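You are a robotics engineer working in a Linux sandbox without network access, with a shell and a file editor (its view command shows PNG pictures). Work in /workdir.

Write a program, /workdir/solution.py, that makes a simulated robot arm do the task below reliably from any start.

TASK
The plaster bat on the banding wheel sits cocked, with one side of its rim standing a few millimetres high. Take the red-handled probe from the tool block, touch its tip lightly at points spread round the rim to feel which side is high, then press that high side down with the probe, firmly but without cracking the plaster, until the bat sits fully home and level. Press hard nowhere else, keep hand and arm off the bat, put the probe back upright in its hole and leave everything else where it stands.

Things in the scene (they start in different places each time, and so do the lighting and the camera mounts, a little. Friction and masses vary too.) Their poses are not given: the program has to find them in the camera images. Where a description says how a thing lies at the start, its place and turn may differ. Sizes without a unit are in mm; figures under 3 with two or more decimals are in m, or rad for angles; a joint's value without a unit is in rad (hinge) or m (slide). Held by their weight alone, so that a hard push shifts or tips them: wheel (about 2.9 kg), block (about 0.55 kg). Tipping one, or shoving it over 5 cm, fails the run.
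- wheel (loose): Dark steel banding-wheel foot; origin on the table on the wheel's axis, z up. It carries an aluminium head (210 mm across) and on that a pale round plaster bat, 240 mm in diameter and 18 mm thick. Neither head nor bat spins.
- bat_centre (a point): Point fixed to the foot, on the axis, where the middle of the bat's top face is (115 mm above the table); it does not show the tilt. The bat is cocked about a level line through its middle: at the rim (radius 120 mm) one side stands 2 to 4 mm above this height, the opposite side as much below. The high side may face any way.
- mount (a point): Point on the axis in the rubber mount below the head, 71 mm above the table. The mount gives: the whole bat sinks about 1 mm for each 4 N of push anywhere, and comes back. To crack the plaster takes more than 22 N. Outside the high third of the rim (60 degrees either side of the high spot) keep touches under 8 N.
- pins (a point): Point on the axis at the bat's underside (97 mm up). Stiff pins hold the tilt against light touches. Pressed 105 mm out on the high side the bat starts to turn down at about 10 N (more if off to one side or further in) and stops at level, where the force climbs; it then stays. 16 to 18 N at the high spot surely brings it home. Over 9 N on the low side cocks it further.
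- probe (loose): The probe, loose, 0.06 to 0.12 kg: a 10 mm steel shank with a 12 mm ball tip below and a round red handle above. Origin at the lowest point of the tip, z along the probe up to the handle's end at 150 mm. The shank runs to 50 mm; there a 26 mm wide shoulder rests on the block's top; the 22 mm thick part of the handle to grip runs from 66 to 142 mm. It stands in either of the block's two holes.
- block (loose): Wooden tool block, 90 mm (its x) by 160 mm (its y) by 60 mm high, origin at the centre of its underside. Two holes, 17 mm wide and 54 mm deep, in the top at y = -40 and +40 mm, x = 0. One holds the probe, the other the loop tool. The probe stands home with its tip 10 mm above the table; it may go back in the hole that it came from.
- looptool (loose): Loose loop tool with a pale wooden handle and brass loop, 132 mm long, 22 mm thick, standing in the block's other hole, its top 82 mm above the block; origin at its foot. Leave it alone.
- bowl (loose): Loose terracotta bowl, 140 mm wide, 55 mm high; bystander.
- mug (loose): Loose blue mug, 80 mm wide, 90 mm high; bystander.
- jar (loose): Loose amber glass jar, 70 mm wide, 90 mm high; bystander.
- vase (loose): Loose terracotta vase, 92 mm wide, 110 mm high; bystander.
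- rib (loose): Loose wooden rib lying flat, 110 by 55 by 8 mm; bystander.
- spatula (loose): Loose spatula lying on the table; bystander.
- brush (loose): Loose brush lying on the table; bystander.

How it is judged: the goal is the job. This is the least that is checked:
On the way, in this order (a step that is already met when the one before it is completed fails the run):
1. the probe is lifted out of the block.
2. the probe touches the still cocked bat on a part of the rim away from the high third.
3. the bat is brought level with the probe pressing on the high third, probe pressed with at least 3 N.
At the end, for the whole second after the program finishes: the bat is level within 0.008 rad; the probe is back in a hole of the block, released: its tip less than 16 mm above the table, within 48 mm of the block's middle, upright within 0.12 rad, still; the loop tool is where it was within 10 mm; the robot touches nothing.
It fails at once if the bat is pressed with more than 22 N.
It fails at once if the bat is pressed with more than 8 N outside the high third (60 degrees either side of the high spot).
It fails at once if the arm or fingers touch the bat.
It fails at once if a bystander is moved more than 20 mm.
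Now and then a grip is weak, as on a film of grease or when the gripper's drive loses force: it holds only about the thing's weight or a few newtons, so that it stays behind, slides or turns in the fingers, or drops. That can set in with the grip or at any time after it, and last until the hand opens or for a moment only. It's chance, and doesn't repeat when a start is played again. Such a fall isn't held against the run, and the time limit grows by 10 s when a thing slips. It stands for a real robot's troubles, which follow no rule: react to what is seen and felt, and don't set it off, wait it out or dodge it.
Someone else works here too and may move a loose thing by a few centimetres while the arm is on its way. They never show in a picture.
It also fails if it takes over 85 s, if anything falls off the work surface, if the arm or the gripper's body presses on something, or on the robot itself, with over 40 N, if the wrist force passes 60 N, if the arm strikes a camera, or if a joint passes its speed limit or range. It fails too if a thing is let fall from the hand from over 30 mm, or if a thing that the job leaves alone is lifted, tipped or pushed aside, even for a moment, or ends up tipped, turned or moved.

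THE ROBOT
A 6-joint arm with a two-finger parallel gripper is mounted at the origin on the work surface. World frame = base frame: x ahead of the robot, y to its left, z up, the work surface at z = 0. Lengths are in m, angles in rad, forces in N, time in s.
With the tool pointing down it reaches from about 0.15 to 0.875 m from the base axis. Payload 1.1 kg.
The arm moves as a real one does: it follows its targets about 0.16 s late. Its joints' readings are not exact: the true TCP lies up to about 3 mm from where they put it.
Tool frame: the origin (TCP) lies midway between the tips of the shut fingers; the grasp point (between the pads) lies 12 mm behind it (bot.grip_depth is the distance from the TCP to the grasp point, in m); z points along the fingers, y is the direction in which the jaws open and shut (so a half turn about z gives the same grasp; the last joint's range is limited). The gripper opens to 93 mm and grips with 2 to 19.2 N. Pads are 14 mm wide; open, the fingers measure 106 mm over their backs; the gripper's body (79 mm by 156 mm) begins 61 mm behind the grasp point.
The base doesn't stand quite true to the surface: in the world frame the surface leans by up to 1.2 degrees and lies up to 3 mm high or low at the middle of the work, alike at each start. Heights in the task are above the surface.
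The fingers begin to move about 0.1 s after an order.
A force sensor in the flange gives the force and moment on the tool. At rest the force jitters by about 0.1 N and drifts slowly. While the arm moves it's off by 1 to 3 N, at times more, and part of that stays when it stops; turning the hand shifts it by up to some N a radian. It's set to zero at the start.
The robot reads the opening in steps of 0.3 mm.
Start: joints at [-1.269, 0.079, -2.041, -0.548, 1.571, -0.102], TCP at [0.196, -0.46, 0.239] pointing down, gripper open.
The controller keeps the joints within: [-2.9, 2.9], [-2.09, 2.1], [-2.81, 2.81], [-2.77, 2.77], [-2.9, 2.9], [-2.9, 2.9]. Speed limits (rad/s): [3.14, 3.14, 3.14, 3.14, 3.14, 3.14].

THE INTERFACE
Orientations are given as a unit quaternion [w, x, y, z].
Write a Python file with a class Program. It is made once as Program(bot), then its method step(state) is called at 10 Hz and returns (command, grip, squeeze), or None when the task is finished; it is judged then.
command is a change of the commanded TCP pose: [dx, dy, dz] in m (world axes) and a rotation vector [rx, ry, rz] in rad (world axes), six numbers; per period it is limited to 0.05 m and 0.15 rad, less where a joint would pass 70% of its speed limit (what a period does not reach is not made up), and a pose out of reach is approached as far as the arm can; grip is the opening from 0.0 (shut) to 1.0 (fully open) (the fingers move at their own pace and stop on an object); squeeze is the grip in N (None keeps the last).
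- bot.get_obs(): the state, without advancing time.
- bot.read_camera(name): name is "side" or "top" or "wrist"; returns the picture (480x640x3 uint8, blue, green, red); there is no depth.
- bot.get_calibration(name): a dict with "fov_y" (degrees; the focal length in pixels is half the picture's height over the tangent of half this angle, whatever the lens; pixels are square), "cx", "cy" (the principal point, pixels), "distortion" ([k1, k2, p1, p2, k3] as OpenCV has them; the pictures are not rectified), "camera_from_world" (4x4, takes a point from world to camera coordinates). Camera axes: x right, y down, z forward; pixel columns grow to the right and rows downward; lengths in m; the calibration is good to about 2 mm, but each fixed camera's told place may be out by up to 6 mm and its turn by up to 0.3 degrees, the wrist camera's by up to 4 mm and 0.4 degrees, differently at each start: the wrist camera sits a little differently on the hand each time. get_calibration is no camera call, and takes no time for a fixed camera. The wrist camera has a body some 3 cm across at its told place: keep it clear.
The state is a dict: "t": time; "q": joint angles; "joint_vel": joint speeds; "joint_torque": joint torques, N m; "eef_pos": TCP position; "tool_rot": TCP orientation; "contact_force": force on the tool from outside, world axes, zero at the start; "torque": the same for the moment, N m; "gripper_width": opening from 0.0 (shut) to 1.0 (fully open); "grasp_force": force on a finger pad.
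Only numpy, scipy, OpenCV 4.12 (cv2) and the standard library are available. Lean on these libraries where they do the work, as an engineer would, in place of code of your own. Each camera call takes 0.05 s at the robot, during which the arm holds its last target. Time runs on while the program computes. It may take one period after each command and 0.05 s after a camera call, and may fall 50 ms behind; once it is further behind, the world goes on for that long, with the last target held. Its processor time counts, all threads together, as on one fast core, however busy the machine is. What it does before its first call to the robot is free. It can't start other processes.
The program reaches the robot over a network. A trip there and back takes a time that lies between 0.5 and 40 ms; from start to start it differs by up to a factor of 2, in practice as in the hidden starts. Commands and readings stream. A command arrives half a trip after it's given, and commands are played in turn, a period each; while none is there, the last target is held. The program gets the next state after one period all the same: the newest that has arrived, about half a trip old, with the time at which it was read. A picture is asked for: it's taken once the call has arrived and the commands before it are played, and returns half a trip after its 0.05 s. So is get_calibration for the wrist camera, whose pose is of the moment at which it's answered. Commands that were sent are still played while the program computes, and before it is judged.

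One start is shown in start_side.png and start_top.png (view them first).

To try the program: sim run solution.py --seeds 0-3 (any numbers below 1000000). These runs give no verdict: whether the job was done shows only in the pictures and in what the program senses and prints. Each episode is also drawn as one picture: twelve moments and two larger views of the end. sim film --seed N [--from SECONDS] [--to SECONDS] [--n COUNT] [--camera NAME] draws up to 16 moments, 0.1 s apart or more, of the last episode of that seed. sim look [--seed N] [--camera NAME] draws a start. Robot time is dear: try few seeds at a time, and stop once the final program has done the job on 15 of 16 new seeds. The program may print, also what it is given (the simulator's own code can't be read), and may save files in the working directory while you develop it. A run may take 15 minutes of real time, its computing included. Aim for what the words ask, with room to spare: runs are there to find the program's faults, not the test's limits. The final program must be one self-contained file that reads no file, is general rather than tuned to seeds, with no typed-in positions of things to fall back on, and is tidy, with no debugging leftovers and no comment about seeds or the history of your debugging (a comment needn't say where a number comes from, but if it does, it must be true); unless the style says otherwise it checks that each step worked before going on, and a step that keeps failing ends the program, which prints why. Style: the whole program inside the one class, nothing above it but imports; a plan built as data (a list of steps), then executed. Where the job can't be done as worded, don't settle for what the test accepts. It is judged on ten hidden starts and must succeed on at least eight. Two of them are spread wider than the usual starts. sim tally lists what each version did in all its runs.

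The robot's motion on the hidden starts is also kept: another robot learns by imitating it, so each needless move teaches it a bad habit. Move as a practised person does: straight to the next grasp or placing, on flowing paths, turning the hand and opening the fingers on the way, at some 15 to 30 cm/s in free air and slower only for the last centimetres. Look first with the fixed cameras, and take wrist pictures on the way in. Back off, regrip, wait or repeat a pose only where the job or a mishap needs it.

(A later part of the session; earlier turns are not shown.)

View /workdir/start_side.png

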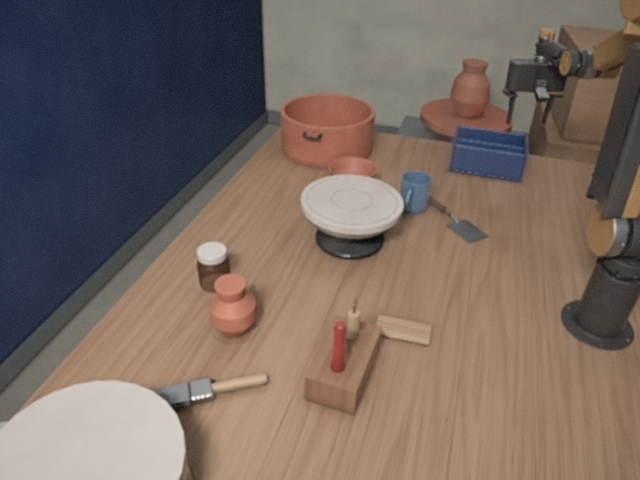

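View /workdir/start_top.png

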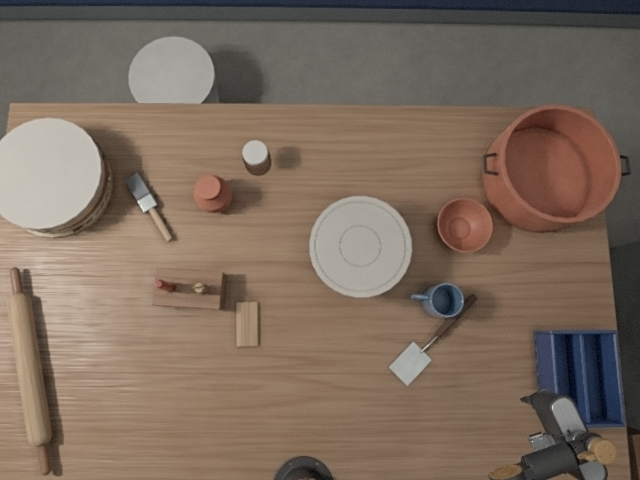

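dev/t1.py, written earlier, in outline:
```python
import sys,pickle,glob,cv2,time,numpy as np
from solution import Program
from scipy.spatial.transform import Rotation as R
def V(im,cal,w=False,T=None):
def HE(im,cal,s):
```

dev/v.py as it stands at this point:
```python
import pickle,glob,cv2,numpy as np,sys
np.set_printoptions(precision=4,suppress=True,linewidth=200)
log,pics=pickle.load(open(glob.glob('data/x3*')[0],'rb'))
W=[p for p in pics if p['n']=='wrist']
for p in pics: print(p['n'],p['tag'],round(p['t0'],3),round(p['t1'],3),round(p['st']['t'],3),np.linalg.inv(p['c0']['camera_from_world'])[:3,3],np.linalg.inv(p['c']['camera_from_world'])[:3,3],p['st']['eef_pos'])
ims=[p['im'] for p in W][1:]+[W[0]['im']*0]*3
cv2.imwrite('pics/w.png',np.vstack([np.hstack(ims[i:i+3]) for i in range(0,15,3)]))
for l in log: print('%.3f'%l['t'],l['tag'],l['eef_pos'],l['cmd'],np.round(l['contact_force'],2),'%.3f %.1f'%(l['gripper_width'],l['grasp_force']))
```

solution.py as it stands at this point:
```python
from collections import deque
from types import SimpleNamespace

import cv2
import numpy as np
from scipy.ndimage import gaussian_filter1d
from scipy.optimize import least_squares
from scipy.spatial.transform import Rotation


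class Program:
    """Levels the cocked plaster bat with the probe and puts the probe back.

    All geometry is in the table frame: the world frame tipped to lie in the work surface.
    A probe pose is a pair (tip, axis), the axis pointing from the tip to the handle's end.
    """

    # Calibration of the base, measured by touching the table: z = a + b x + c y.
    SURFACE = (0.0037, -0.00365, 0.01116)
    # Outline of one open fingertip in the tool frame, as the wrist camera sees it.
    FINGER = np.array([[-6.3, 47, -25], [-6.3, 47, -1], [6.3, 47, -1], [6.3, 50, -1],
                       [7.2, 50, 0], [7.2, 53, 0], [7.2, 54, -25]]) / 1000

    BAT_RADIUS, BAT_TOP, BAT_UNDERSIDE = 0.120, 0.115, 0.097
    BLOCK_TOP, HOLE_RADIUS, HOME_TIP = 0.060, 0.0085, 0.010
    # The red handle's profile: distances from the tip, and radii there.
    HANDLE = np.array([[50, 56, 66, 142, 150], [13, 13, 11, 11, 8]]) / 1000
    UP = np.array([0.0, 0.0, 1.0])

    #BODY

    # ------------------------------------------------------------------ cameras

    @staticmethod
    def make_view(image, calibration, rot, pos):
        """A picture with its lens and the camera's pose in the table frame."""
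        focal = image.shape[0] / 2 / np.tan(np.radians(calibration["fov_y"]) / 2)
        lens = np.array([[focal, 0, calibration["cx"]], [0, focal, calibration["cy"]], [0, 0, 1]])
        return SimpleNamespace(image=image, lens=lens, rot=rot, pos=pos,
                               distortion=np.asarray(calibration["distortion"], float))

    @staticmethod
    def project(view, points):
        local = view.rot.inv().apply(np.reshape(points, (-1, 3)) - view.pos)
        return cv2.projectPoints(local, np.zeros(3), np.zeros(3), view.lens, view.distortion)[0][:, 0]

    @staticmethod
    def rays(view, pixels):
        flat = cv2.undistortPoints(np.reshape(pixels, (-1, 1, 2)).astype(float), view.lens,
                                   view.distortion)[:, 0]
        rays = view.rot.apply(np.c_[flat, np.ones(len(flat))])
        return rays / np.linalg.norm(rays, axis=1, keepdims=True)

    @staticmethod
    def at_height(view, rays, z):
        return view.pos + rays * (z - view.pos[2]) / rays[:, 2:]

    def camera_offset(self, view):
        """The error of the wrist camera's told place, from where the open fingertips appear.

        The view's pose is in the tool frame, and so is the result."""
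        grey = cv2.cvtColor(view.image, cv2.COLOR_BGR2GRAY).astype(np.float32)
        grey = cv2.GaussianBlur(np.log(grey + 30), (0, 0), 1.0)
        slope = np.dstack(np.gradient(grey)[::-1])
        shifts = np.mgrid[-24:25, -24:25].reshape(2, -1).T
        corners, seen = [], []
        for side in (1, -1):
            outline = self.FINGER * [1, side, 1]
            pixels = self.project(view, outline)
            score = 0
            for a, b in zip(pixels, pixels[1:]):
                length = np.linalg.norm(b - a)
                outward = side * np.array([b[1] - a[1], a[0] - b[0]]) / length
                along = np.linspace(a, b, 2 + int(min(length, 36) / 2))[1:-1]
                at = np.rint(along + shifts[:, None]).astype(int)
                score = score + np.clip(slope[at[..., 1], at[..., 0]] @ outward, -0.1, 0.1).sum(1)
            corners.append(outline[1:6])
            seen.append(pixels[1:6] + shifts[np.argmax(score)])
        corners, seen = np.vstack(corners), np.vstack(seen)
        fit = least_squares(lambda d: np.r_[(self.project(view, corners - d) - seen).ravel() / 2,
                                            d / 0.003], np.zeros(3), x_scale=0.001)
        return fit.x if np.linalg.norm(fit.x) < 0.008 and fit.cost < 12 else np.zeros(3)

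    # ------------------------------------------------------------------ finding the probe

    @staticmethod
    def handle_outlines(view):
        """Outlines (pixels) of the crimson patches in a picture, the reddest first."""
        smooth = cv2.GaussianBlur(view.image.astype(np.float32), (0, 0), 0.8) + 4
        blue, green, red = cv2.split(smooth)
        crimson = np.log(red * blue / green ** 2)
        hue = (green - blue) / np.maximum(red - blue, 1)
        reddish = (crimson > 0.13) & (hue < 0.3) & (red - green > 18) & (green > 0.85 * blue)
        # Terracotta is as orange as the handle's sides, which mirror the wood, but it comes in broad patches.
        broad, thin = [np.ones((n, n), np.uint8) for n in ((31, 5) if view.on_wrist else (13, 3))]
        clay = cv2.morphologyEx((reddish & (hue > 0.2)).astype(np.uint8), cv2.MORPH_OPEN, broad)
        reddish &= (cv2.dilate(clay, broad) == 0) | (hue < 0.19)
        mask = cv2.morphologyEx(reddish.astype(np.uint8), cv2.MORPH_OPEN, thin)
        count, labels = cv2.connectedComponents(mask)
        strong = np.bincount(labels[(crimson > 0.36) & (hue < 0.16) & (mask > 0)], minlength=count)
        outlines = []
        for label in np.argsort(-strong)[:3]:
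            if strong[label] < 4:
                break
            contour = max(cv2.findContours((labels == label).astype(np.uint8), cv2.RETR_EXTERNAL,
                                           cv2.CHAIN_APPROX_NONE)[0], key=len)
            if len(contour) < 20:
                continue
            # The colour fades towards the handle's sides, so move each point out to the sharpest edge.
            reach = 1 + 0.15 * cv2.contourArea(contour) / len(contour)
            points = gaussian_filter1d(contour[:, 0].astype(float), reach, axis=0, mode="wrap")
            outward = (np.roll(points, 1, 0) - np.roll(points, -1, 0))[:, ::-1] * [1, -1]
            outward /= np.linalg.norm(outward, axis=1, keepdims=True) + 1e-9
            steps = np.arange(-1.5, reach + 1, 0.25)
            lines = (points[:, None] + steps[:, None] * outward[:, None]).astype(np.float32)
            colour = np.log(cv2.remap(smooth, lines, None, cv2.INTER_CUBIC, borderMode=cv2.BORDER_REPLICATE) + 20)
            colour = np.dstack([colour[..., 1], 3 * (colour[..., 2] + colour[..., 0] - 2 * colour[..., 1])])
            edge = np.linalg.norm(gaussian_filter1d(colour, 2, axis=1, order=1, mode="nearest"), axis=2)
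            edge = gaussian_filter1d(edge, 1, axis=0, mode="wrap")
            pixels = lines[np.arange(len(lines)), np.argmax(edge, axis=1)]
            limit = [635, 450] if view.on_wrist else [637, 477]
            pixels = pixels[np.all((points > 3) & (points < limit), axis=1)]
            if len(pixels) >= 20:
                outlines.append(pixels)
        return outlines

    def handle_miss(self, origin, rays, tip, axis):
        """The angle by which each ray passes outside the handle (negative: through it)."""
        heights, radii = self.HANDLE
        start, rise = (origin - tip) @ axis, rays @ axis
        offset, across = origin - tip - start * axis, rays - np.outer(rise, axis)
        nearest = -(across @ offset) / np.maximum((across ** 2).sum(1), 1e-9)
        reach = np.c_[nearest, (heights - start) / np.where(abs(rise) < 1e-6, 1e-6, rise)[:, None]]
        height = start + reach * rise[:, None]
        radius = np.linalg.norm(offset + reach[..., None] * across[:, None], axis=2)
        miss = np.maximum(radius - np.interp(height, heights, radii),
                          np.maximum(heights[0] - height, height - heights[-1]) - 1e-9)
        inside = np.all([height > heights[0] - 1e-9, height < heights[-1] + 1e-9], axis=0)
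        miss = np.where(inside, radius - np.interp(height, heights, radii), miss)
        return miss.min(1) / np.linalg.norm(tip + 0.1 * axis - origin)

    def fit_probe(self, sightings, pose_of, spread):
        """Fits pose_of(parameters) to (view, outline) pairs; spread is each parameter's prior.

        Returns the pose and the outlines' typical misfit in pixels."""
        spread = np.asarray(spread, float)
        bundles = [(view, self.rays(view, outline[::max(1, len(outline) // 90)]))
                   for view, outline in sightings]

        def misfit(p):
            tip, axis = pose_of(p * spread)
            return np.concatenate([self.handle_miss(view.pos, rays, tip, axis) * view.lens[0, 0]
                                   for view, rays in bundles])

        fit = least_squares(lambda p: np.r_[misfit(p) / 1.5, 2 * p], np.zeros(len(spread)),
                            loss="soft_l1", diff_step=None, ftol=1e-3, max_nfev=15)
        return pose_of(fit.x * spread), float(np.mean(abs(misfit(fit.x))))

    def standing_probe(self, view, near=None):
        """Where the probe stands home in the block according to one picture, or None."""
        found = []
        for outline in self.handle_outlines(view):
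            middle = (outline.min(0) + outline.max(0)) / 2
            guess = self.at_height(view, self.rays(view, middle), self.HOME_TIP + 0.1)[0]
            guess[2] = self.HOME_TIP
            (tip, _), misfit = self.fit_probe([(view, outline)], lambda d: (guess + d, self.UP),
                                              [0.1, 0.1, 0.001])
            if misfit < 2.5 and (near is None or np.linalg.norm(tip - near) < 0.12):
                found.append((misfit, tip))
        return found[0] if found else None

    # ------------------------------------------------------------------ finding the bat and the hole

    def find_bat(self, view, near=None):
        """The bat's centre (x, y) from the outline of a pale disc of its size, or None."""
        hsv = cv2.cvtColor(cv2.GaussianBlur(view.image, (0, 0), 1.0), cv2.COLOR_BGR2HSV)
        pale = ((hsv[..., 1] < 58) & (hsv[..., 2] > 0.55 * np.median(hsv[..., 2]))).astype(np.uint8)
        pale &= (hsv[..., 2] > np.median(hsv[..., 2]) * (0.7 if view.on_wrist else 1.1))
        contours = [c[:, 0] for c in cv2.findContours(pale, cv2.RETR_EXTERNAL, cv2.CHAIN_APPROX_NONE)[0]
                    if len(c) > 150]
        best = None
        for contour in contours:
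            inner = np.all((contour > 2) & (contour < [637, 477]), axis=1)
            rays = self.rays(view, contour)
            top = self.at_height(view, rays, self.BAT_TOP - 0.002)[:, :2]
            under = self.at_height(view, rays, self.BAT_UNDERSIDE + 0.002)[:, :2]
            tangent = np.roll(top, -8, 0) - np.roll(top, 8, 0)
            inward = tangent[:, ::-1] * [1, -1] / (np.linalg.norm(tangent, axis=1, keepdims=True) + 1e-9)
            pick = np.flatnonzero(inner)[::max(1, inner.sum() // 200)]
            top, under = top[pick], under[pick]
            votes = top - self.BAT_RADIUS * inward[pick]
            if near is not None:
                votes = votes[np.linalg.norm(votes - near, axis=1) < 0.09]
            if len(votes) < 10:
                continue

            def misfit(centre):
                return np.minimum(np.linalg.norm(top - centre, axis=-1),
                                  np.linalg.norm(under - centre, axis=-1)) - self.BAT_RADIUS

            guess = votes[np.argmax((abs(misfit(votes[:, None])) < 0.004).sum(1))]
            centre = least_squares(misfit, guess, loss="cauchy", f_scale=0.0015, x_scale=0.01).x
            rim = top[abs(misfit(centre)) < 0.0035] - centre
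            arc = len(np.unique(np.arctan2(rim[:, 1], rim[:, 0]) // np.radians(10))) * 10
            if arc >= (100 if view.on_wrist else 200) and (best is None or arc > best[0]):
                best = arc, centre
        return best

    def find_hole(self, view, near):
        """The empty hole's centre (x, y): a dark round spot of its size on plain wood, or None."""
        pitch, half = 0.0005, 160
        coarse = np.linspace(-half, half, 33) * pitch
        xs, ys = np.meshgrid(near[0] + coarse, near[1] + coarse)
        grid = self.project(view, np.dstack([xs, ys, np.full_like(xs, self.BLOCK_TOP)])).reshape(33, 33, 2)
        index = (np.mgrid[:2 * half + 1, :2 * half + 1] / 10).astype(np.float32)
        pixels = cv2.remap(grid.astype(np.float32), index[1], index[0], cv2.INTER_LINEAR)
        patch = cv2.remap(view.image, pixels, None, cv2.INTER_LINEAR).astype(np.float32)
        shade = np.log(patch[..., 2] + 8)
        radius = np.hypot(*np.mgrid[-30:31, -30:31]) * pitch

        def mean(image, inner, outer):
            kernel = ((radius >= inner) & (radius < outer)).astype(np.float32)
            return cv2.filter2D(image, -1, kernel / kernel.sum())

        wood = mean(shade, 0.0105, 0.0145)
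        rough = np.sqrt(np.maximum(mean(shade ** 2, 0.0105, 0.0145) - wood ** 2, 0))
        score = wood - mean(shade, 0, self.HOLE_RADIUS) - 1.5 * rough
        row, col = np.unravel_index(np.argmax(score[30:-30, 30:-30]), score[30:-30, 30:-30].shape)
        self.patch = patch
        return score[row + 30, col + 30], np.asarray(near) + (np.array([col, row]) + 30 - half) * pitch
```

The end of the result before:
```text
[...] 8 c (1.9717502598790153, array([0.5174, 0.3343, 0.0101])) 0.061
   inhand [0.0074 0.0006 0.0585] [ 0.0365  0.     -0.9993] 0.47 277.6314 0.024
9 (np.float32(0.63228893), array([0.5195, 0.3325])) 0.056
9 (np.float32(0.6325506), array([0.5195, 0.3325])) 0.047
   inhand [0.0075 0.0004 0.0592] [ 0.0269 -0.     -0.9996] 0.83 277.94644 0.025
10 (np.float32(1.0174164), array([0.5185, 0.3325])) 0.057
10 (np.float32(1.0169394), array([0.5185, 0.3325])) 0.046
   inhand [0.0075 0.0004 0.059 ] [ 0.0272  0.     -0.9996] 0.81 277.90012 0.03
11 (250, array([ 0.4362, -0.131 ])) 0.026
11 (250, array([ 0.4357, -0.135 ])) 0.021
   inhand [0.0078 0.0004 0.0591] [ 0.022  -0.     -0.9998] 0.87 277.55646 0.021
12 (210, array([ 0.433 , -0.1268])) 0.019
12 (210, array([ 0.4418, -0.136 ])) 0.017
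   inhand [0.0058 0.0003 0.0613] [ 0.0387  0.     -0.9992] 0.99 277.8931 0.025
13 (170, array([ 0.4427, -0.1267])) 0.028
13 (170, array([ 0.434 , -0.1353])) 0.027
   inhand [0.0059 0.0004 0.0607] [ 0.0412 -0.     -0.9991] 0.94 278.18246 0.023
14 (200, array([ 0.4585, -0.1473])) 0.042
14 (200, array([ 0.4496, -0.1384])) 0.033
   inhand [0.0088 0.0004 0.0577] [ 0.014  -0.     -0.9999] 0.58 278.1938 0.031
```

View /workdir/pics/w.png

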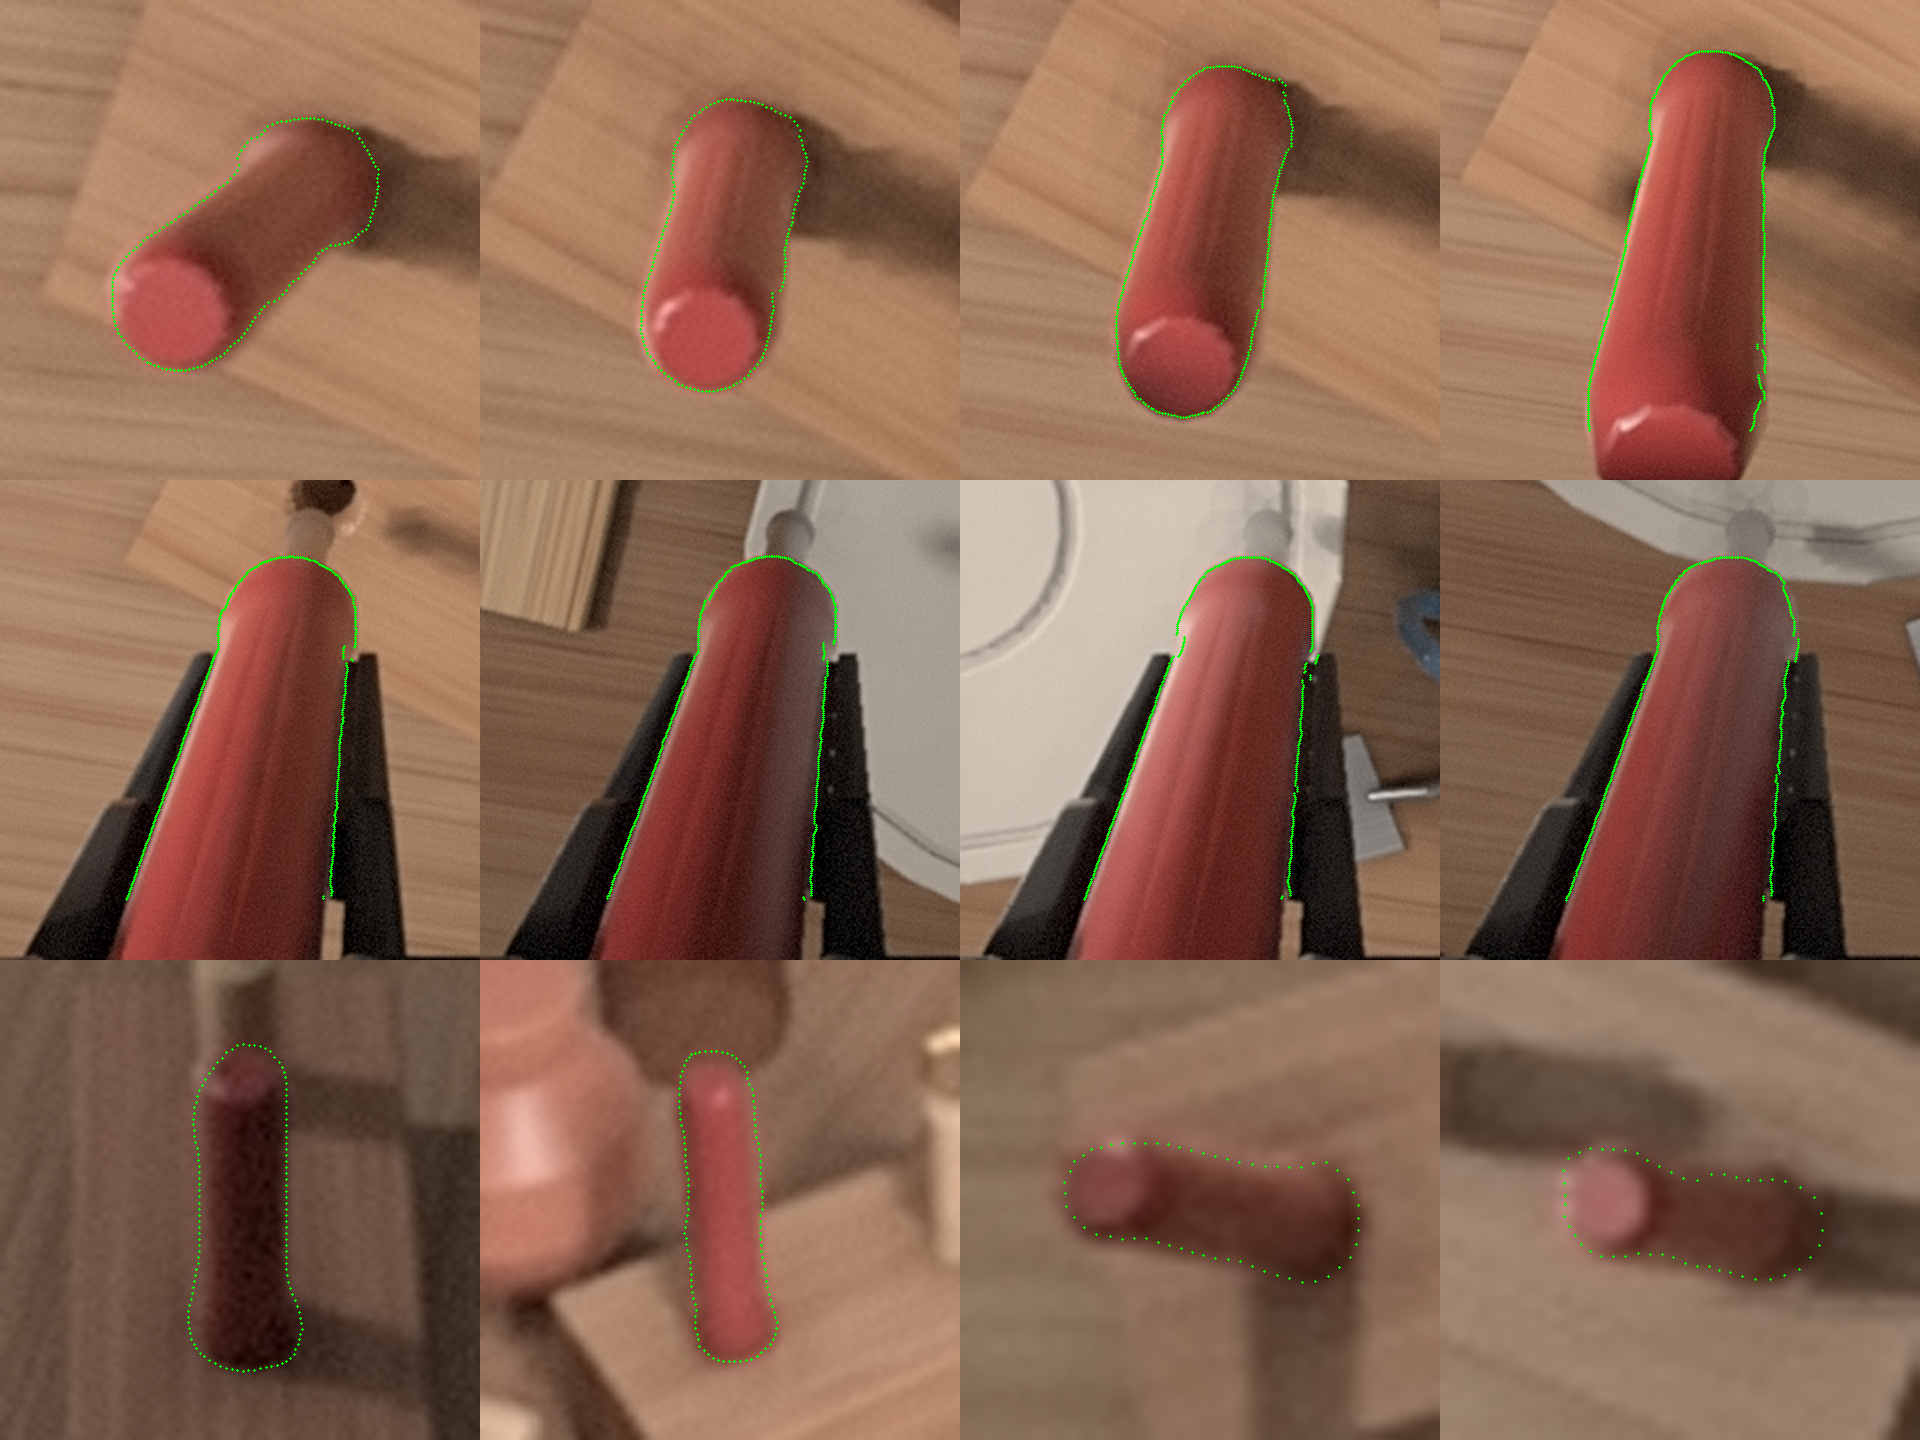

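```bash
cd /workdir; cat > dev/t3.py <<'E'
from t1 import *
from scipy.optimize import least_squares
log,pics=pickle.load(open(glob.glob('data/x3*')[0],'rb'))
W=[p for p in pics if p['n']=='wrist'];he,off=HE(W[0]['im'],W[0]['c'],W[0]['st'])
B=[]
for i in(1,2,3,4,5,6,7):
    p=W[i];v=V(p['im'],p['c'],True);hr=v.rot*he.rot.inv();v.pos=v.pos+hr.apply(off)
    B.append((v,P.rays(v,P.handle_outlines(v)[0]),P.standing_probe(v)[1]))
def f(x):
    P.HANDLE=np.array([[50,50+x[0],66,x[1],150],[x[2],x[3],x[4],x[5],x[6]]])/1e3
    return np.concatenate([P.handle_miss(v.pos,r,np.r_[t[:2]+x[8+2*i:10+2*i]/1e3,.01+x[7]/1e3],P.UP)*438 for i,(v,r,t) in enumerate(B)]+[(x[:8]-x0[:8])*[.5,.5,1,1,1,1,1,1]])
x0=np.r_[6,142,13,13,11,11,8,0,np.zeros(14)]
r=least_squares(f,x0,loss='soft_l1');print(r.x[:8],abs(r.fun).mean(),abs(f(x0)).mean());print(np.array([b[2][:2] for b in B])+r.x[8:].reshape(-1,2)/1e3)
E
python3 dev/t3.py
```

```text
[  6.4063 140.5961  12.0263  12.4606  10.6617   9.6242   4.538    8.8044] 0.5758196839938864 1.2992976193155434
[[0.5248 0.3482]
 [0.5249 0.3422]
 [0.5233 0.3372]
 [0.5206 0.3309]
 [0.5218 0.3304]
 [0.5239 0.3301]
 [0.5226 0.3301]]
```

```bash
cd /workdir; cat >> dev/t3.py <<'E'
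B=[B[i] for i in(3,4,6)]
def f(x):
    P.HANDLE=np.array([[50,50+x[0],66,x[1],150],[x[2],x[3],x[4],x[5],x[6]]])/1e3
    return np.concatenate([P.handle_miss(v.pos,r,np.r_[x[8:10]/1e3,.01+x[7]/1e3],P.UP)*438 for i,(v,r,t) in enumerate(B)]+[(x[:8]-x0[:8])*[.5,.5,1,1,1,1,1,3]])
x0=np.r_[6,142,13,13,11,11,8,0,517,330]
r=least_squares(f,x0,loss='soft_l1');print(r.x,abs(r.fun).mean(),abs(f(x0)).mean())
f(r.x)
for v,ry,t in B:
    print((P.handle_miss(v.pos,ry,np.r_[r.x[8:10]/1e3,.01+r.x[7]/1e3],P.UP)*438)[::8].round(1))
E
python3 dev/t3.py | tail -12
```

```text
[[0.5248 0.3482]
 [0.5249 0.3422]
 [0.5233 0.3372]
 [0.5206 0.3309]
 [0.5218 0.3304]
 [0.5239 0.3301]
 [0.5226 0.3301]]
[  7.9295 141.9566  12.2766  13.0762  11.1816  10.2249   6.7917   1.6225 519.2923 330.0525] 0.7455099093631479 1.3834475873568912
[ 0.2  0.9  1.   1.1  0.5  1.   1.4  0.8  1.1  1.2  1.4  0.8 -1.1 -2.5 -2.4 -1.1 -1.5 -0.8 -1.5 -0.9 -1.4 -1.3]
[ 0.3  0.5  0.4  0.8  1.2 -0.   0.2  0.4  0.8  0.8  0.9  0.4 -0.9 -0.3  0.4 -0.2 -0.7 -0.4  0.4 -1.5 -2.6 -2.2 -1.4 -0.4 -0.7 -1.1 -1.1 -1.3 -0.5 -0.5 -0.4  0.7 -1.4 -1.  -0.1]
[ 0.2  0.1 -0.5 -0.4 -0.9 -1.  -1.2  0.2 -0.8 -0.5  0.2  0.4  0.4  0.2  0.  -0.7  0.1 -0.5 -0.4 -0.5 -0.3  0.1  0.   1.3  1.1  0.4  0.4  0.4  0.5  0.4  0.   0.1  0.1 -0.4 -0.4  0.7  1.   0.6  0.2
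  1.   1.7  1.8  0.8  0.  -0.3 -0.6]
```

```bash
cd /workdir; python3 - <<'E'
s=open('solution.py').read()
s=s.replace("[[50, 56, 66, 142, 150], [13, 13, 11, 11, 8]]","[[50, 57, 66, 141, 150], [12.5, 13, 11, 10.6, 7.3]]")
body='''    PERIOD = 0.1
    SPEED, ACCELERATION = 0.27, 0.7
    CREEP = 0.005              # speed at which the bat is met
    STROKE, OPENING = 0.093, 0.060
    SQUEEZE = 19.2
    GRIP_LENGTH = 0.090        # tip to grasp point; keeps the gripper's body above the loop tool
    CARRY_HEIGHT = 0.160       # of the tip: above the loop tool, the tallest thing near
    HOVER = 0.012              # of the tip over the bat between touches
    TOUCH_RADIUS = 0.105
    TOUCH_FORCE, PRESS_FORCE = 1.2, 17.2
    CONTACT_STIFFNESS = 3000   # N/m of measured travel: the rubber mount and the arm in series
    SERVO_STIFFNESS = 2300     # N/m of commanded travel, at its stiffest
    LEVEL = 0.0005             # height error at the touch radius that counts as level
    TRIES = 4

    class Setback(Exception):
        """A step did not work; the plan is made anew from what is known now."""

    def __init__(self, bot):
        self.bot = bot
        a, b, c = self.SURFACE
        self.table_rot = Rotation.align_vectors([[-b, -c, 1]], [self.UP])[0]
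        self.table_pos = a * self.UP
        self.history = deque(maxlen=8)
        self.moves = []
        self.sent = None
        self.sag = np.zeros(3)
        self.opening, self.squeeze = self.STROKE, self.SQUEEZE
        self.place = "block"       # of the probe: "block", "hand" or "lost"
        self.hole = self.bat = self.hold = None
        self.regrip = self.levelled = False
        self.touches = []
        self.script = self.execute()

    # ------------------------------------------------------------------ the plan

    def make_plan(self):
        """The steps that remain."""
        plan = []
        if self.hole is None:
            plan += [self.survey]
        if self.place == "lost":
            plan += [self.find_fallen, self.raise_fallen, self.stow]
        elif self.place == "hand" and (self.regrip or self.levelled):
            plan += [self.stow]
        if not self.levelled:
            if self.place != "hand" or self.regrip:
                plan += [self.pick]
            plan += [self.feel, self.press, self.stow]
        return plan

    def execute(self):
        failures = Counter()
        plan = self.make_plan()
        while plan:
            action = plan.pop(0)
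            try:
                yield from action()
            except self.Setback as setback:
                self.halt()
                failures[action] += 1
                print(f"{action.__name__}: {setback}")
                if failures[action] >= self.TRIES:
                    print(f"Giving up: {action.__name__} failed {self.TRIES} times.")
                    return
                plan = self.make_plan()
        print("Done: the bat is level and the probe is back in the block.")

    def step(self, state):
        self.now = self.in_table_frame(state)
        self.history.append(self.now)
        if self.sent is None:
            self.sent = self.base = self.goal = (self.now.pos, self.now.rot)
        if next(self.script, "finished") == "finished":
            return None
        pos, rot = self.advance()
        change = [pos - self.sent[0], (rot * self.sent[1].inv()).as_rotvec()]
        self.sent = pos, rot
        return self.table_rot.apply(change).ravel(), self.opening / self.STROKE, self.squeeze

    def in_table_frame(self, state):
        back = self.table_rot.inv()
        return SimpleNamespace(t=state["t"], pos=back.apply(state["eef_pos"] - self.table_pos),
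                               rot=back * Rotation.from_quat(np.roll(state["tool_rot"], -1)),
                               force=back.apply(state["contact_force"]), pad_force=state["grasp_force"],
                               width=state["gripper_width"] * self.STROKE)

    # ------------------------------------------------------------------ the steps

    def survey(self):
        """Finds the probe and the bat with the fixed cameras and calibrates the wrist camera."""
        yield
        top, side = self.look("top"), self.look("side")
        calibration = self.bot.get_calibration("wrist")
        rot, pos = self.camera_pose(calibration)
        back = self.now.rot.inv()
        self.wrist = self.make_view(self.bot.read_camera("wrist"), calibration, back * rot,
                                    back.apply(pos - self.now.pos), True)
        self.wrist.pos = self.wrist.pos + self.camera_offset(self.wrist)
        self.bat = self.find_bat(top)
        if self.bat is None:
            self.bat = self.find_bat(side)
        if self.bat is None:
            raise self.Setback("the bat is not to be seen")
        self.hole = self.standing_probe(side)
        if self.hole is None:
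            self.hole = self.standing_probe(top)
        if self.hole is None:
            raise self.Setback("the probe is not to be seen")

    def pick(self):
        """Grips the probe from above and lifts it out of the block."""
        rot = self.pointing_down(self.heading(), self.hole)
        grip_height = self.HOME_TIP + self.GRIP_LENGTH - self.bot.grip_depth
        self.opening, self.squeeze = self.OPENING, self.SQUEEZE
        if np.linalg.norm(self.sent[0][:2] - self.hole) > 0.01 or self.sent[0][2] > 0.19:
            yield from self.move([*self.hole, 0.215], rot, lead=0.15)
        for height, lead in ((0.175, 0.15), (grip_height, 0.0)):
            yield from self.aim_at_probe()
            yield from self.move([*self.hole, height], rot, lead=lead)
        yield from self.aim_at_probe()
        if np.linalg.norm(self.goal[0][:2] + self.sag[:2] - self.hole) > 0.001:
            yield from self.move([*self.hole, grip_height], rot)
        yield from self.close(self.SQUEEZE)
        self.sag = self.now.pos - self.sent[0]
        offset = self.now.rot.inv().apply([*(self.hole - self.now.pos[:2]), 0])
        self.take_hold(offset[0], self.now.pos[2] + self.bot.grip_depth - self.HOME_TIP, 0.0)
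        self.touches, self.slips, self.regrip = [], 0, False
        yield from self.move_tip([*self.hole, self.CARRY_HEIGHT], lead=0.05)
        if self.probe_shifted(self.look("wrist"), 2.0):
            self.regrip = True
            raise self.Setback("the probe slid in the fingers on the way up")

    def aim_at_probe(self):
        found = self.standing_probe(self.look("wrist"), self.hole)
        if found is None:
            self.place = "lost"
            raise self.Setback("the probe does not stand where it was")
        jump = np.linalg.norm(found - self.hole)
        self.hole = found
        if jump > 0.012:
            # The block was moved: line up before going lower, and from above if the fingers are astride.
            height = max(self.goal[0][2], 0.175)
            if self.goal[0][2] < 0.17:
                yield from self.move([*self.goal[0][:2], height], lead=0.1)
            yield from self.move([*found, height], lead=0.1)
            if self.history[-1].pos[2] < 0.17:
                raise self.Setback("the block was moved")

    def feel(self):
        """Touches the rim a quarter turn apart until four touches agree on a plane."""
        toward = self.tip()[:2] - self.bat
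        angle = np.arctan2(toward[1], toward[0])
        self.touches = []
        for _ in range(10):
            spot = yield from self.hover_over(angle)
            self.touches.append((*spot, (yield from self.touch(spot))))
            self.touches = self.touches[-4:]
            if len(self.touches) == 4:
                plane, _ = self.bat_plane()
                if max(abs(plane @ [1, x, y] - z) for x, y, z in self.touches) < 0.0003:
                    return
            angle += np.pi / 2
        raise self.Setback("the touches do not agree")

    def press(self):
        """Presses the high spot home and checks, on easing off, that it stays at the middle's height."""
        plane, _ = self.bat_plane()
        rise = np.linalg.norm(plane[1:])
        self.levelled = rise < self.LEVEL
        if self.levelled:
            return
        spot = yield from self.hover_over(np.arctan2(plane[2], plane[1]))
        if not self.touches:
            raise self.Setback("the probe shifted in the fingers")
        samples = yield from self.creep_onto(spot)
        yield from self.nudge(-self.CREEP)
        height, rest = self.contact(samples + [self.sample()])
        if abs(height - plane[0] - rise) > max(0.0006, 0.3 * rise):
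            raise self.Setback("the high spot is not where the touches put it")

        # The arm lags, so the force still to come from the last few commands is counted in.
        recent = deque([self.CREEP * self.PERIOD] * 4, maxlen=4)
        steady, deadline = 0, self.now.t + 9
        while steady < 3:
            load = self.now.force[2] - rest
            coming = self.SERVO_STIFFNESS * np.dot(recent, [0.3, 0.7, 1, 1])
            recent.append(np.clip(0.7 * (self.PRESS_FORCE - load - coming) / self.SERVO_STIFFNESS, -0.0005, 0.0008))
            still = abs(self.now.pos[2] - self.history[-2].pos[2]) < 0.00015
            steady = steady + 1 if still and load > self.PRESS_FORCE - 1 else 0
            if self.now.t > deadline or self.tip()[2] < height - 0.035:
                raise self.Setback("the pressing force does not build up")
            yield from self.nudge(-recent[-1] / self.PERIOD)

        heights = []
        while self.now.force[2] - rest > 3 and self.now.t < deadline + 3:
            yield from self.nudge(0.012)
            load = self.now.force[2] - rest
            if 1 < load < 9:
                heights.append(self.tip()[2] + load / self.CONTACT_STIFFNESS)
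        if not heights or abs(np.mean(heights) - plane[0]) > self.LEVEL:
            raise self.Setback("the pressed spot is not at the middle's height")
        self.levelled = True

    def stow(self):
        """Puts the probe into the hole, lets go and checks that it stands home."""
        if np.linalg.norm(self.tip()[:2] - self.hole) > 0.02:
            yield from self.move_tip([*self.tip(self.sent)[:2], self.CARRY_HEIGHT], lead=0.3)
            self.probe_shifted(self.look("wrist"))
            yield from self.move_tip([*self.hole, self.CARRY_HEIGHT], self.uprighting(), lead=0.15)
            self.aim_at_hole()
        yield from self.move_tip([*self.hole, self.BLOCK_TOP + 0.055], self.uprighting(), lead=0.1)
        self.aim_at_hole()
        yield from self.move_tip([*self.hole, self.BLOCK_TOP + 0.005], self.uprighting(), speed=0.15)
        yield from self.insert()

        self.place, self.hold, self.regrip, self.opening = "block", None, False, self.OPENING
        yield from self.wait(0.3)
        yield from self.move(self.goal[0] + self.sag + self.goal[1].apply([0, 0, -0.090]))
        found = self.standing_probe(self.look("wrist"), self.hole)
        if found is None or np.linalg.norm(found - self.hole) > 0.008:
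            self.place = "lost"
            raise self.Setback("the probe does not stand in the hole")

    def aim_at_hole(self):
        view = self.look("wrist")
        self.probe_shifted(view)
        found = self.find_hole(view, self.hole)
        if found is None:
            found = self.find_hole(self.look("side"), self.hole)
        if found is not None and np.linalg.norm(found - self.hole) > 0.0025:
            self.hole = found

    def insert(self):
        """Lowers the probe from just over the hole until it is home; if it lands on the edge, tries beside."""
        rest = self.rest_force()
        # Stop short if the probe has slid up: the gripper's body must stay clear of the loop tool.
        home = self.HOME_TIP + max(0.0005, self.GRIP_LENGTH - 0.005 - self.hold.length)
        ring = [0.004 * np.array([np.cos(a), np.sin(a)]) for a in self.heading() + np.radians([0, 180, 90, 270])]
        for aside in [np.zeros(2)] + ring:
            spot = self.hole + aside
            if aside.any():
                yield from self.move_tip([*self.tip(self.sent)[:2], self.BLOCK_TOP + 0.005], lead=0.1)
                yield from self.move_tip([*spot, self.BLOCK_TOP + 0.005])

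            def blocked():
                return self.now.force[2] - rest[2] > 3

            for depth, speed, lead in ((self.BLOCK_TOP - 0.008, 0.015, 0.0), (home + 0.003, 0.07, 0.1), (home, 0.015, 0.0)):
                if not blocked():
                    yield from self.move_tip([*spot, depth], speed=speed, lead=lead, until=blocked)
            if self.tip()[2] < self.BLOCK_TOP - 0.030:
                return
        yield from self.move_tip([*self.tip(self.sent)[:2], self.BLOCK_TOP + 0.055], lead=0.1)
        raise self.Setback("the tip does not find the hole")

    #FALLEN

    # ------------------------------------------------------------------ touching the bat

    def bat_plane(self):
        """Mean and covariance of the bat's (middle height, rise along x, rise along y) at the touch radius."""
        spread = np.array([0.001 if self.hold.exact else 0.003, 0.002, 0.002])
        touches = np.reshape(self.touches, (-1, 3))
        rows = np.c_[np.ones(len(touches)), touches[:, :2]] / 0.0002
        covariance = np.linalg.inv(rows.T @ rows + np.diag(spread ** -2))
        mean = covariance @ rows.T @ (touches[:, 2] - self.BAT_TOP) / 0.0002
        return mean + [self.BAT_TOP, 0, 0], covariance

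    def expected_height(self, spot):
        """The bat's height at a spot, and how far off that may be."""
        plane, covariance = self.bat_plane()
        row = np.r_[1, spot]
        return plane @ row, 2 * np.sqrt(row @ covariance @ row) + 0.001

    def hover_over(self, angle):
        """Carries the tip over the rim, looking at the bat and the probe on the way in.

        Returns the spot as a unit vector from the bat's centre."""
        spot = np.array([np.cos(angle), np.sin(angle)])
        hover = self.BAT_TOP + self.HOVER
        if self.tip(self.goal)[2] < hover - 0.004:
            yield from self.move_tip([*self.tip(self.goal)[:2], hover], lead=0.1)
        for _ in range(self.TRIES):
            aim = self.bat + self.TOUCH_RADIUS * spot
            if self.tip(self.goal)[2] > hover + 0.01:
                yield from self.move_tip([*aim, self.tip(self.goal)[2]], lead=0.4)
                yield from self.move_tip([*aim, hover + 0.005], lead=0.05)
            else:
                yield from self.move_tip([*aim, hover], lead=0.05)
            view = self.look("wrist")
            if self.probe_shifted(view):
                self.touches = []
                self.slips += 1
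                self.regrip = self.slips > 1 or abs(self.hold.pitch) > 0.06 or self.hold.length > self.GRIP_LENGTH + 0.008
                if self.regrip:
                    raise self.Setback("the probe slips in the fingers")
            found = self.find_bat(view, self.bat)
            if found is None:
                found = self.find_bat(self.look("side"), self.bat)
            if found is None:
                raise self.Setback("the bat is not to be seen")
            jump = np.linalg.norm(found - self.bat)
            if jump > 0.002:
                self.bat = found
            if jump < 0.015:
                return spot
        raise self.Setback("the bat does not keep still")

    def creep_onto(self, spot):
        """Comes down slowly until the tip feels the bat; returns the (height, force) samples."""
        height, doubt = self.expected_height(spot)
        yield from self.move_tip([*(self.bat + self.TOUCH_RADIUS * spot), height + doubt + 0.001], speed=0.08)
        samples = []
        while self.tip()[2] > height - doubt - 0.004:
            rest = self.rest_force()[2]
            yield from self.nudge(-self.CREEP)
            samples.append(self.sample())
            # The force reading is still restless from the move for the first few periods.
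            if self.now.force[2] - rest > self.TOUCH_FORCE * (1 if len(samples) > 3 else 2):
                return samples
        raise self.Setback("the tip does not meet the bat")

    def touch(self, spot):
        """A light touch; returns the bat's height there. The tip is left on its way up."""
        samples = yield from self.creep_onto(spot)
        self.start_move(self.goal[0] + (self.BAT_TOP + self.HOVER - self.tip(self.goal)[2]) * self.UP, self.goal[1])
        for _ in range(2):
            yield from self.tick()
            samples.append(self.sample())
        return self.contact(samples)[0]

    def sample(self):
        return self.tip()[2], self.now.force[2]

    def contact(self, samples):
        """Fits 'no load, then a spring' to the samples; returns the height of first contact and the idle force."""
        heights, forces = np.transpose(samples[-10:])
        trials = heights.min() + np.arange(0, 0.003, 0.00002)
        idle = forces - self.CONTACT_STIFFNESS * np.maximum(trials[:, None] - heights, 0)
        best = np.argmin(idle.std(axis=1))
        return trials[best], idle[best].mean()

    def rest_force(self):
        return np.median([past.force for past in list(self.history)[-7:]], axis=0)

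    # ------------------------------------------------------------------ the probe in the hand

    def close(self, squeeze):
        self.opening, self.squeeze = 0.0, squeeze
        yield from self.wait(0.4)
        for _ in range(8):
            if abs(self.now.width - self.history[-2].width) < 0.0005:
                break
            yield from self.tick()
        if not 0.016 < self.now.width < 0.028 or self.now.pad_force < 0.5 * squeeze:
            self.opening = self.OPENING
            yield from self.wait(0.4)
            raise self.Setback("the fingers have no firm hold of the handle")

    def held_pose(self, aside, length, pitch):
        """The probe's pose in the tool frame; it can slide along itself and turn about the jaws' axis."""
        axis = np.array([np.sin(pitch), 0, -np.cos(pitch)])
        return np.array([aside, 0, -self.bot.grip_depth]) - length * axis, axis

    def tip(self, pose=None):
        """Where the tip is by the arm's readings, or would be at a commanded pose."""
        pos, rot = (self.now.pos, self.now.rot) if pose is None else (pose[0] + self.sag, pose[1])
        return pos + rot.apply(self.held_pose(self.hold.aside, self.hold.length, self.hold.pitch)[0])

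    def uprighting(self):
        """The hand's orientation that holds the probe upright."""
        return self.pointing_down(self.heading(), self.hole) * Rotation.from_rotvec([0, self.hold.pitch, 0])

    def take_hold(self, aside, length, pitch):
        """Notes how the probe lies in the hand, and how that looks, to notice any later slip."""
        self.place = "hand"
        self.hold = SimpleNamespace(aside=aside, length=length, pitch=pitch, exact=True, mark=None)
        outline = self.held_outline(self.look("wrist"))
        self.hold.mark = self.shoulder_mark(outline)
        self.hold.bias = self.fit_held(outline) - [length, pitch]

    def held_outline(self, view):
        outlines = [outline for outline in self.handle_outlines(view) if len(outline) > 100]
        if not outlines:
            self.lose_probe()
        return outlines[0]

    @staticmethod
    def shoulder_mark(outline):
        """The picture row of the shoulder's far edge, which shows slides and turns of well under 1 mm."""
        return np.sort(outline[:, 1])[1:12].mean()

    def fit_held(self, outline):
        hold = self.hold
        fits = [self.fit_probe([(self.wrist, outline)], lambda p: self.held_pose(hold.aside, *p),
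                               [hold.length, hold.pitch], [0.03, 0.3])]
        if fits[0][1] > 1.5:
            fits += [self.fit_probe([(self.wrist, outline)], lambda p: self.held_pose(hold.aside, *p),
                                    [hold.length, pitch], [0.03, 0.3]) for pitch in (-0.4, 0.0, 0.4)]
        return min(fits, key=lambda fit: fit[1])[0]

    def probe_shifted(self, view, pixels=1.0):
        """Whether the probe has slid or turned in the fingers since it was last noted; if so, notes how."""
        outline = self.held_outline(view)
        mark = self.shoulder_mark(outline)
        if abs(mark - self.hold.mark) < pixels:
            return False
        self.hold.length, self.hold.pitch = self.fit_held(outline) - self.hold.bias
        self.hold.mark, self.hold.exact = mark, False
        return True

    def lose_probe(self):
        self.place, self.hold = "lost", None
        raise self.Setback("the probe is no longer in the fingers")

    # ------------------------------------------------------------------ moving

    def heading(self):
        x, y, _ = self.goal[1].apply([0, 1, 0])
        return np.arctan2(x, -y)

    @staticmethod
    def pointing_down(heading, over):
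        """The hand upright at a heading, or as near to it as the last joint comfortably turns."""
        bearing = np.arctan2(over[1], over[0])
        turn = (heading - bearing + np.pi) % (2 * np.pi) - np.pi
        return Rotation.from_euler("xz", [np.pi, bearing + np.clip(turn, -2.3, 2.3)])

    def start_move(self, pos, rot, speed=SPEED):
        """Adds a stroke with a trapezoidal speed to those under way; overlapping strokes round the corners."""
        shift, turn = pos - self.goal[0], (rot * self.goal[1].inv()).as_rotvec()
        length = max(np.linalg.norm(shift), 0.25 * np.linalg.norm(turn), 1e-6)
        ramp = min(speed / self.ACCELERATION, np.sqrt(length / self.ACCELERATION))
        duration = length / (self.ACCELERATION * ramp) + ramp
        self.moves.append(SimpleNamespace(shift=shift, turn=turn, ramp=ramp, duration=duration, time=0.0))
        self.goal = pos, rot
        return self.moves[-1]

    def advance(self):
        """The pose to command after one more period of all strokes."""
        pos, rot = self.base
        for move in list(self.moves):
            move.time = min(move.time + self.PERIOD, move.duration)
            t, ramp, cruise = move.time, move.ramp, move.duration - move.ramp
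            share = (t ** 2 - max(t - ramp, 0) ** 2 - max(t - cruise, 0) ** 2) / (2 * ramp * cruise)
            pos, rot = pos + share * move.shift, Rotation.from_rotvec(share * move.turn) * rot
            if move is self.moves[0] and t >= move.duration:
                self.moves.pop(0)
                self.base = pos, rot
        return pos, rot

    def move(self, pos, rot=None, speed=SPEED, lead=0.0, until=None):
        """Moves the TCP; returns `lead` seconds before the stroke's end, or halts as soon as until() holds."""
        move = self.start_move(np.asarray(pos) - self.sag, self.goal[1] if rot is None else rot, speed)
        while move.duration - move.time > lead + 1e-6:
            yield from self.tick()
            if until is not None and until():
                self.halt()
                return

    def move_tip(self, tip, rot=None, **how):
        rot = self.goal[1] if rot is None else rot
        yield from self.move(np.asarray(tip) - self.tip((-self.sag, rot)), rot, **how)

    def nudge(self, velocity):
        """One period of slow vertical motion."""
        shift = velocity * self.PERIOD * self.UP
        self.base, self.goal = (self.base[0] + shift, self.base[1]), (self.goal[0] + shift, self.goal[1])
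        yield from self.tick()

    def halt(self):
        self.moves = []
        self.base = self.goal = self.sent

    def wait(self, seconds):
        for _ in range(round(seconds / self.PERIOD)):
            yield from self.tick()

    def tick(self):
        yield
        if self.place == "hand" and self.now.width < 0.014:
            self.lose_probe()
'''
s=s.replace("\n    #BODY\n",body)
s=s.replace("from collections import deque","from collections import Counter, deque")
s=s.replace('''    @staticmethod
    def make_view(image, calibration, rot, pos):''','''    def look(self, name):
        image = self.bot.read_camera(name)
        if name != "wrist":
            calibration = self.bot.get_calibration(name)
            return self.make_view(image, calibration, *self.camera_pose(calibration), False)
        # The hand may be moving: interpolate its pose to the moment at which the picture was taken.
        after = self.in_table_frame(self.bot.get_obs())
        known = [self.history[-2], self.history[-1], after]
        times = np.array([past.t - after.t + 0.06 for past in known])
        weights = np.linalg.pinv(np.vander(times, 3))[-1]
        pos = weights @ [past.pos for past in known]
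        rot = Rotation.from_rotvec(weights @ [(past.rot * after.rot.inv()).as_rotvec() for past in known]) * after.rot
        return SimpleNamespace(**{**vars(self.wrist), "image": image, "rot": rot * self.wrist.rot,
                                  "pos": pos + rot.apply(self.wrist.pos)})

    def camera_pose(self, calibration):
        pose, back = np.linalg.inv(calibration["camera_from_world"]), self.table_rot.inv()
        return back * Rotation.from_matrix(pose[:3, :3]), back.apply(pose[:3, 3] - self.table_pos)

    @staticmethod
    def make_view(image, calibration, rot, pos, on_wrist):''').replace("rot=rot, pos=pos,\n","rot=rot, pos=pos, on_wrist=on_wrist,\n")
a=s.index('    def fit_probe');b=s.index('    # ------------------------------------------------------------------ finding the bat')
s=s[:a]+'''    def fit_probe(self, sightings, pose_of, guess, spread):
        """Fits pose_of(parameters) to (view, outline) pairs, starting from a guess with the given spread.

        Returns the parameters and the outlines' mean misfit in pixels."""
        bundles = [(view, self.rays(view, outline[::max(1, len(outline) // 90)])) for view, outline in sightings]

        def misfit(p):
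            tip, axis = pose_of(guess + p * spread)
            return np.concatenate([self.handle_miss(view.pos, rays, tip, axis) * view.lens[0, 0]
                                   for view, rays in bundles])

        fit = least_squares(lambda p: np.r_[misfit(p) / 1.5, p], np.zeros(len(spread)),
                            loss="soft_l1", ftol=1e-3, max_nfev=20)
        return guess + fit.x * spread, float(np.mean(abs(misfit(fit.x))))

    def standing_probe(self, view, near=None):
        """Where (x, y) the probe stands home in the block according to one picture, or None."""
        for outline in self.handle_outlines(view):
            middle = self.rays(view, (outline.min(0) + outline.max(0)) / 2)
            guess = self.at_height(view, middle, self.HOME_TIP + 0.1)[0, :2]
            spot, misfit = self.fit_probe([(view, outline)], lambda p: (np.r_[p, self.HOME_TIP], self.UP),
                                          guess, [0.05, 0.05])
            if misfit < (3.5 if view.on_wrist else 1.8) and (near is None or np.linalg.norm(spot - near) < 0.12):
                return spot
        return None

'''+s[b:]
s=s.replace("        return best\n","        return None if best is None else best[1]\n")
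s=s.replace('''        self.patch = patch
        return score[row + 30, col + 30], np.asarray(near)''','''        if score[row + 30, col + 30] < 0.25:
            return None
        return np.asarray(near)''')
s=s.replace('''        heights, radii = self.HANDLE''','''        heights, radii = self.HANDLE''').replace('''        miss = np.maximum(radius - np.interp(height, heights, radii),
                          np.maximum(heights[0] - height, height - heights[-1]) - 1e-9)
        inside = np.all([height > heights[0] - 1e-9, height < heights[-1] + 1e-9], axis=0)
        miss = np.where(inside, radius - np.interp(height, heights, radii), miss)
''','''        miss = radius - np.interp(height, heights, radii)
        beyond = np.maximum(heights[0] - height, height - heights[-1])
        miss = np.where(beyond > 1e-9, np.maximum(miss, beyond), miss)
''')
s=s.replace("    #FALLEN\n","""    def find_fallen(self):
        yield from self.wait(1)
        raise self.Setback("todo")

    def raise_fallen(self):
        yield
""")
open('solution.py','w').write(s)
E
cat > dev/wrap.py <<'E'

import pickle, time, os
Base=Program
class Program(Base):
    FAULT=None
    def __init__(s,bot):
        super().__init__(bot); s.log=[]; s.views=[]; s.ev=[]; s.id='%06d'%(time.time_ns()//1000%10**6); print('id',s.id); s.tag=''
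        for n in ('survey','pick','feel','press','stow','find_fallen','raise_fallen','insert'): s.wrapgen(n)
        for n in ('standing_probe','find_bat','find_hole','contact','shoulder_mark','fit_held','camera_offset'): s.wrapfn(n)
    def note(s,*a):
        s.ev.append(' '.join(['%.2f'%s.now.t]+[np.array2string(np.array(x),precision=4,suppress_small=True) if isinstance(x,(np.ndarray,tuple,float,list)) else str(x) for x in a]))
    def wrapgen(s,n):
        f=getattr(s,n)
        def g():
            s.tag=n;s.note('==',n)
            try: yield from f()
            except Base.Setback as e: s.note('SETBACK',str(e)); raise
        g.__name__=n; setattr(s,n,g)
    def wrapfn(s,n):
        f=getattr(s,n)
        def g(*a):
            r=f(*a); s.note(n,r); return r
        setattr(s,n,g)
    def look(s,n):
        v=super().look(n); s.views.append((s.now.t,s.tag,n,v)); return v
    def save(s):
        pickle.dump(dict(log=s.log,views=s.views,ev=s.ev,wrist=getattr(s,'wrist',None)),open('/workdir/data/r_%s.pk'%s.id,'wb'))
    def step(s,st):
        t=time.process_time(); r=super().step(st)
        if r is not None and s.FAULT: r=s.fault(r)
        s.log.append(dict(t=st['t'],tag=s.tag,pos=s.now.pos,F=s.now.force,cmd=s.sent[0],w=s.now.width,pf=s.now.pad_force,tip=s.tip() if s.hold else None,cpu=time.process_time()-t,q=st['q'],M=st['torque']))
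        if r is None or st['t']>84 and len(s.log)%10==0 or s.ev and len(s.ev)!=getattr(s,'nev',0) and os.path.exists('/workdir/dev/SAVEALL'): s.nev=len(s.ev); s.save()
        if r is None: print('plane',s.ev and [e for e in s.ev if 'contact' in e][-5:])
        return r
E
cat > dev/show.py <<'E'
import sys,pickle,numpy as np,cv2
np.set_printoptions(precision=4,suppress=True,linewidth=200)
d=pickle.load(open('data/r_%s.pk'%sys.argv[1],'rb'))
if len(sys.argv)==2: print('\n'.join(d['ev']))
elif sys.argv[2]=='pics':
    V=[v for v in d['views'] if len(sys.argv)==3 or float(sys.argv[3])<=v[0]<=float(sys.argv[4])]
    ims=[cv2.putText(cv2.resize(v[3].image,(400,300),interpolation=cv2.INTER_AREA),'%.1f %s'%v[:2],(5,20),0,.6,(0,255,255),2) for v in V];ims+=[ims[0]*0]*(-len(ims)%4)
    cv2.imwrite('pics/w.png',np.vstack([np.hstack(ims[i:i+4]) for i in range(0,len(ims),4)]))
else:
    for l in d['log']:
        if float(sys.argv[2])<=l['t']<=float(sys.argv[3]): print('%.2f'%l['t'],l['tag'],(l['pos']*1e3).round(1),'cz %.1f'%(l['cmd'][2]*1e3),l['F'].round(1),'tip %.2f'%(l['tip'][2]*1e3) if l['tip'] is not None else '','w%.1f %.0f'%(l['w']*1e3,l['pf']))
E
cat solution.py dev/wrap.py > dev/try.py; time sim run dev/try.py --seeds 0-1
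```

```text
seed 0: ran (68.02 s)
  peaks (forces smoothed over 0.04 s; joint_speed as a share of its limit): {'wrist_N': 16.08, 'joint_speed': 0.29}
  printed:
    id 640348
    press: the pressed spot is not at the middle's height
    feel: the probe slips in the fingers
    Done: the bat is level and the probe is back in the block.
    plane ['36.73 contact [ 0.1155 -0.3674]', '51.73 contact [ 0.1158 -0.887 ]', '54.62 contact [ 0.1163 -0.7233]', '57.79 contact [ 0.1158 -0.3708]', '60.08 contact [ 0.1156 -0.8093]']
seed 1: ran (55.93 s)
  peaks (forces smoothed over 0.04 s; joint_speed as a share of its limit): {'wrist_N': 16.29, 'joint_speed': 0.27}
  printed:
    id 113719
    press: the pressed spot is not at the middle's height
    Done: the bat is level and the probe is back in the block.
    plane ['32.35 contact [ 0.1193 -0.4957]', '38.93 contact [ 0.1166 -0.5904]', '42.02 contact [ 0.1167 -0.191 ]', '45.20 contact [ 0.117 -0.756]', '47.67 contact [ 0.1167 -0.3534]']
seed 0 drawn, picture: /workdir/pics/film_15_0.png
seed 1 drawn, picture: /workdir/pics/film_15_1.png
2 run

real	4m4.507s
user	0m0.067s
sys	0m0.025s
```

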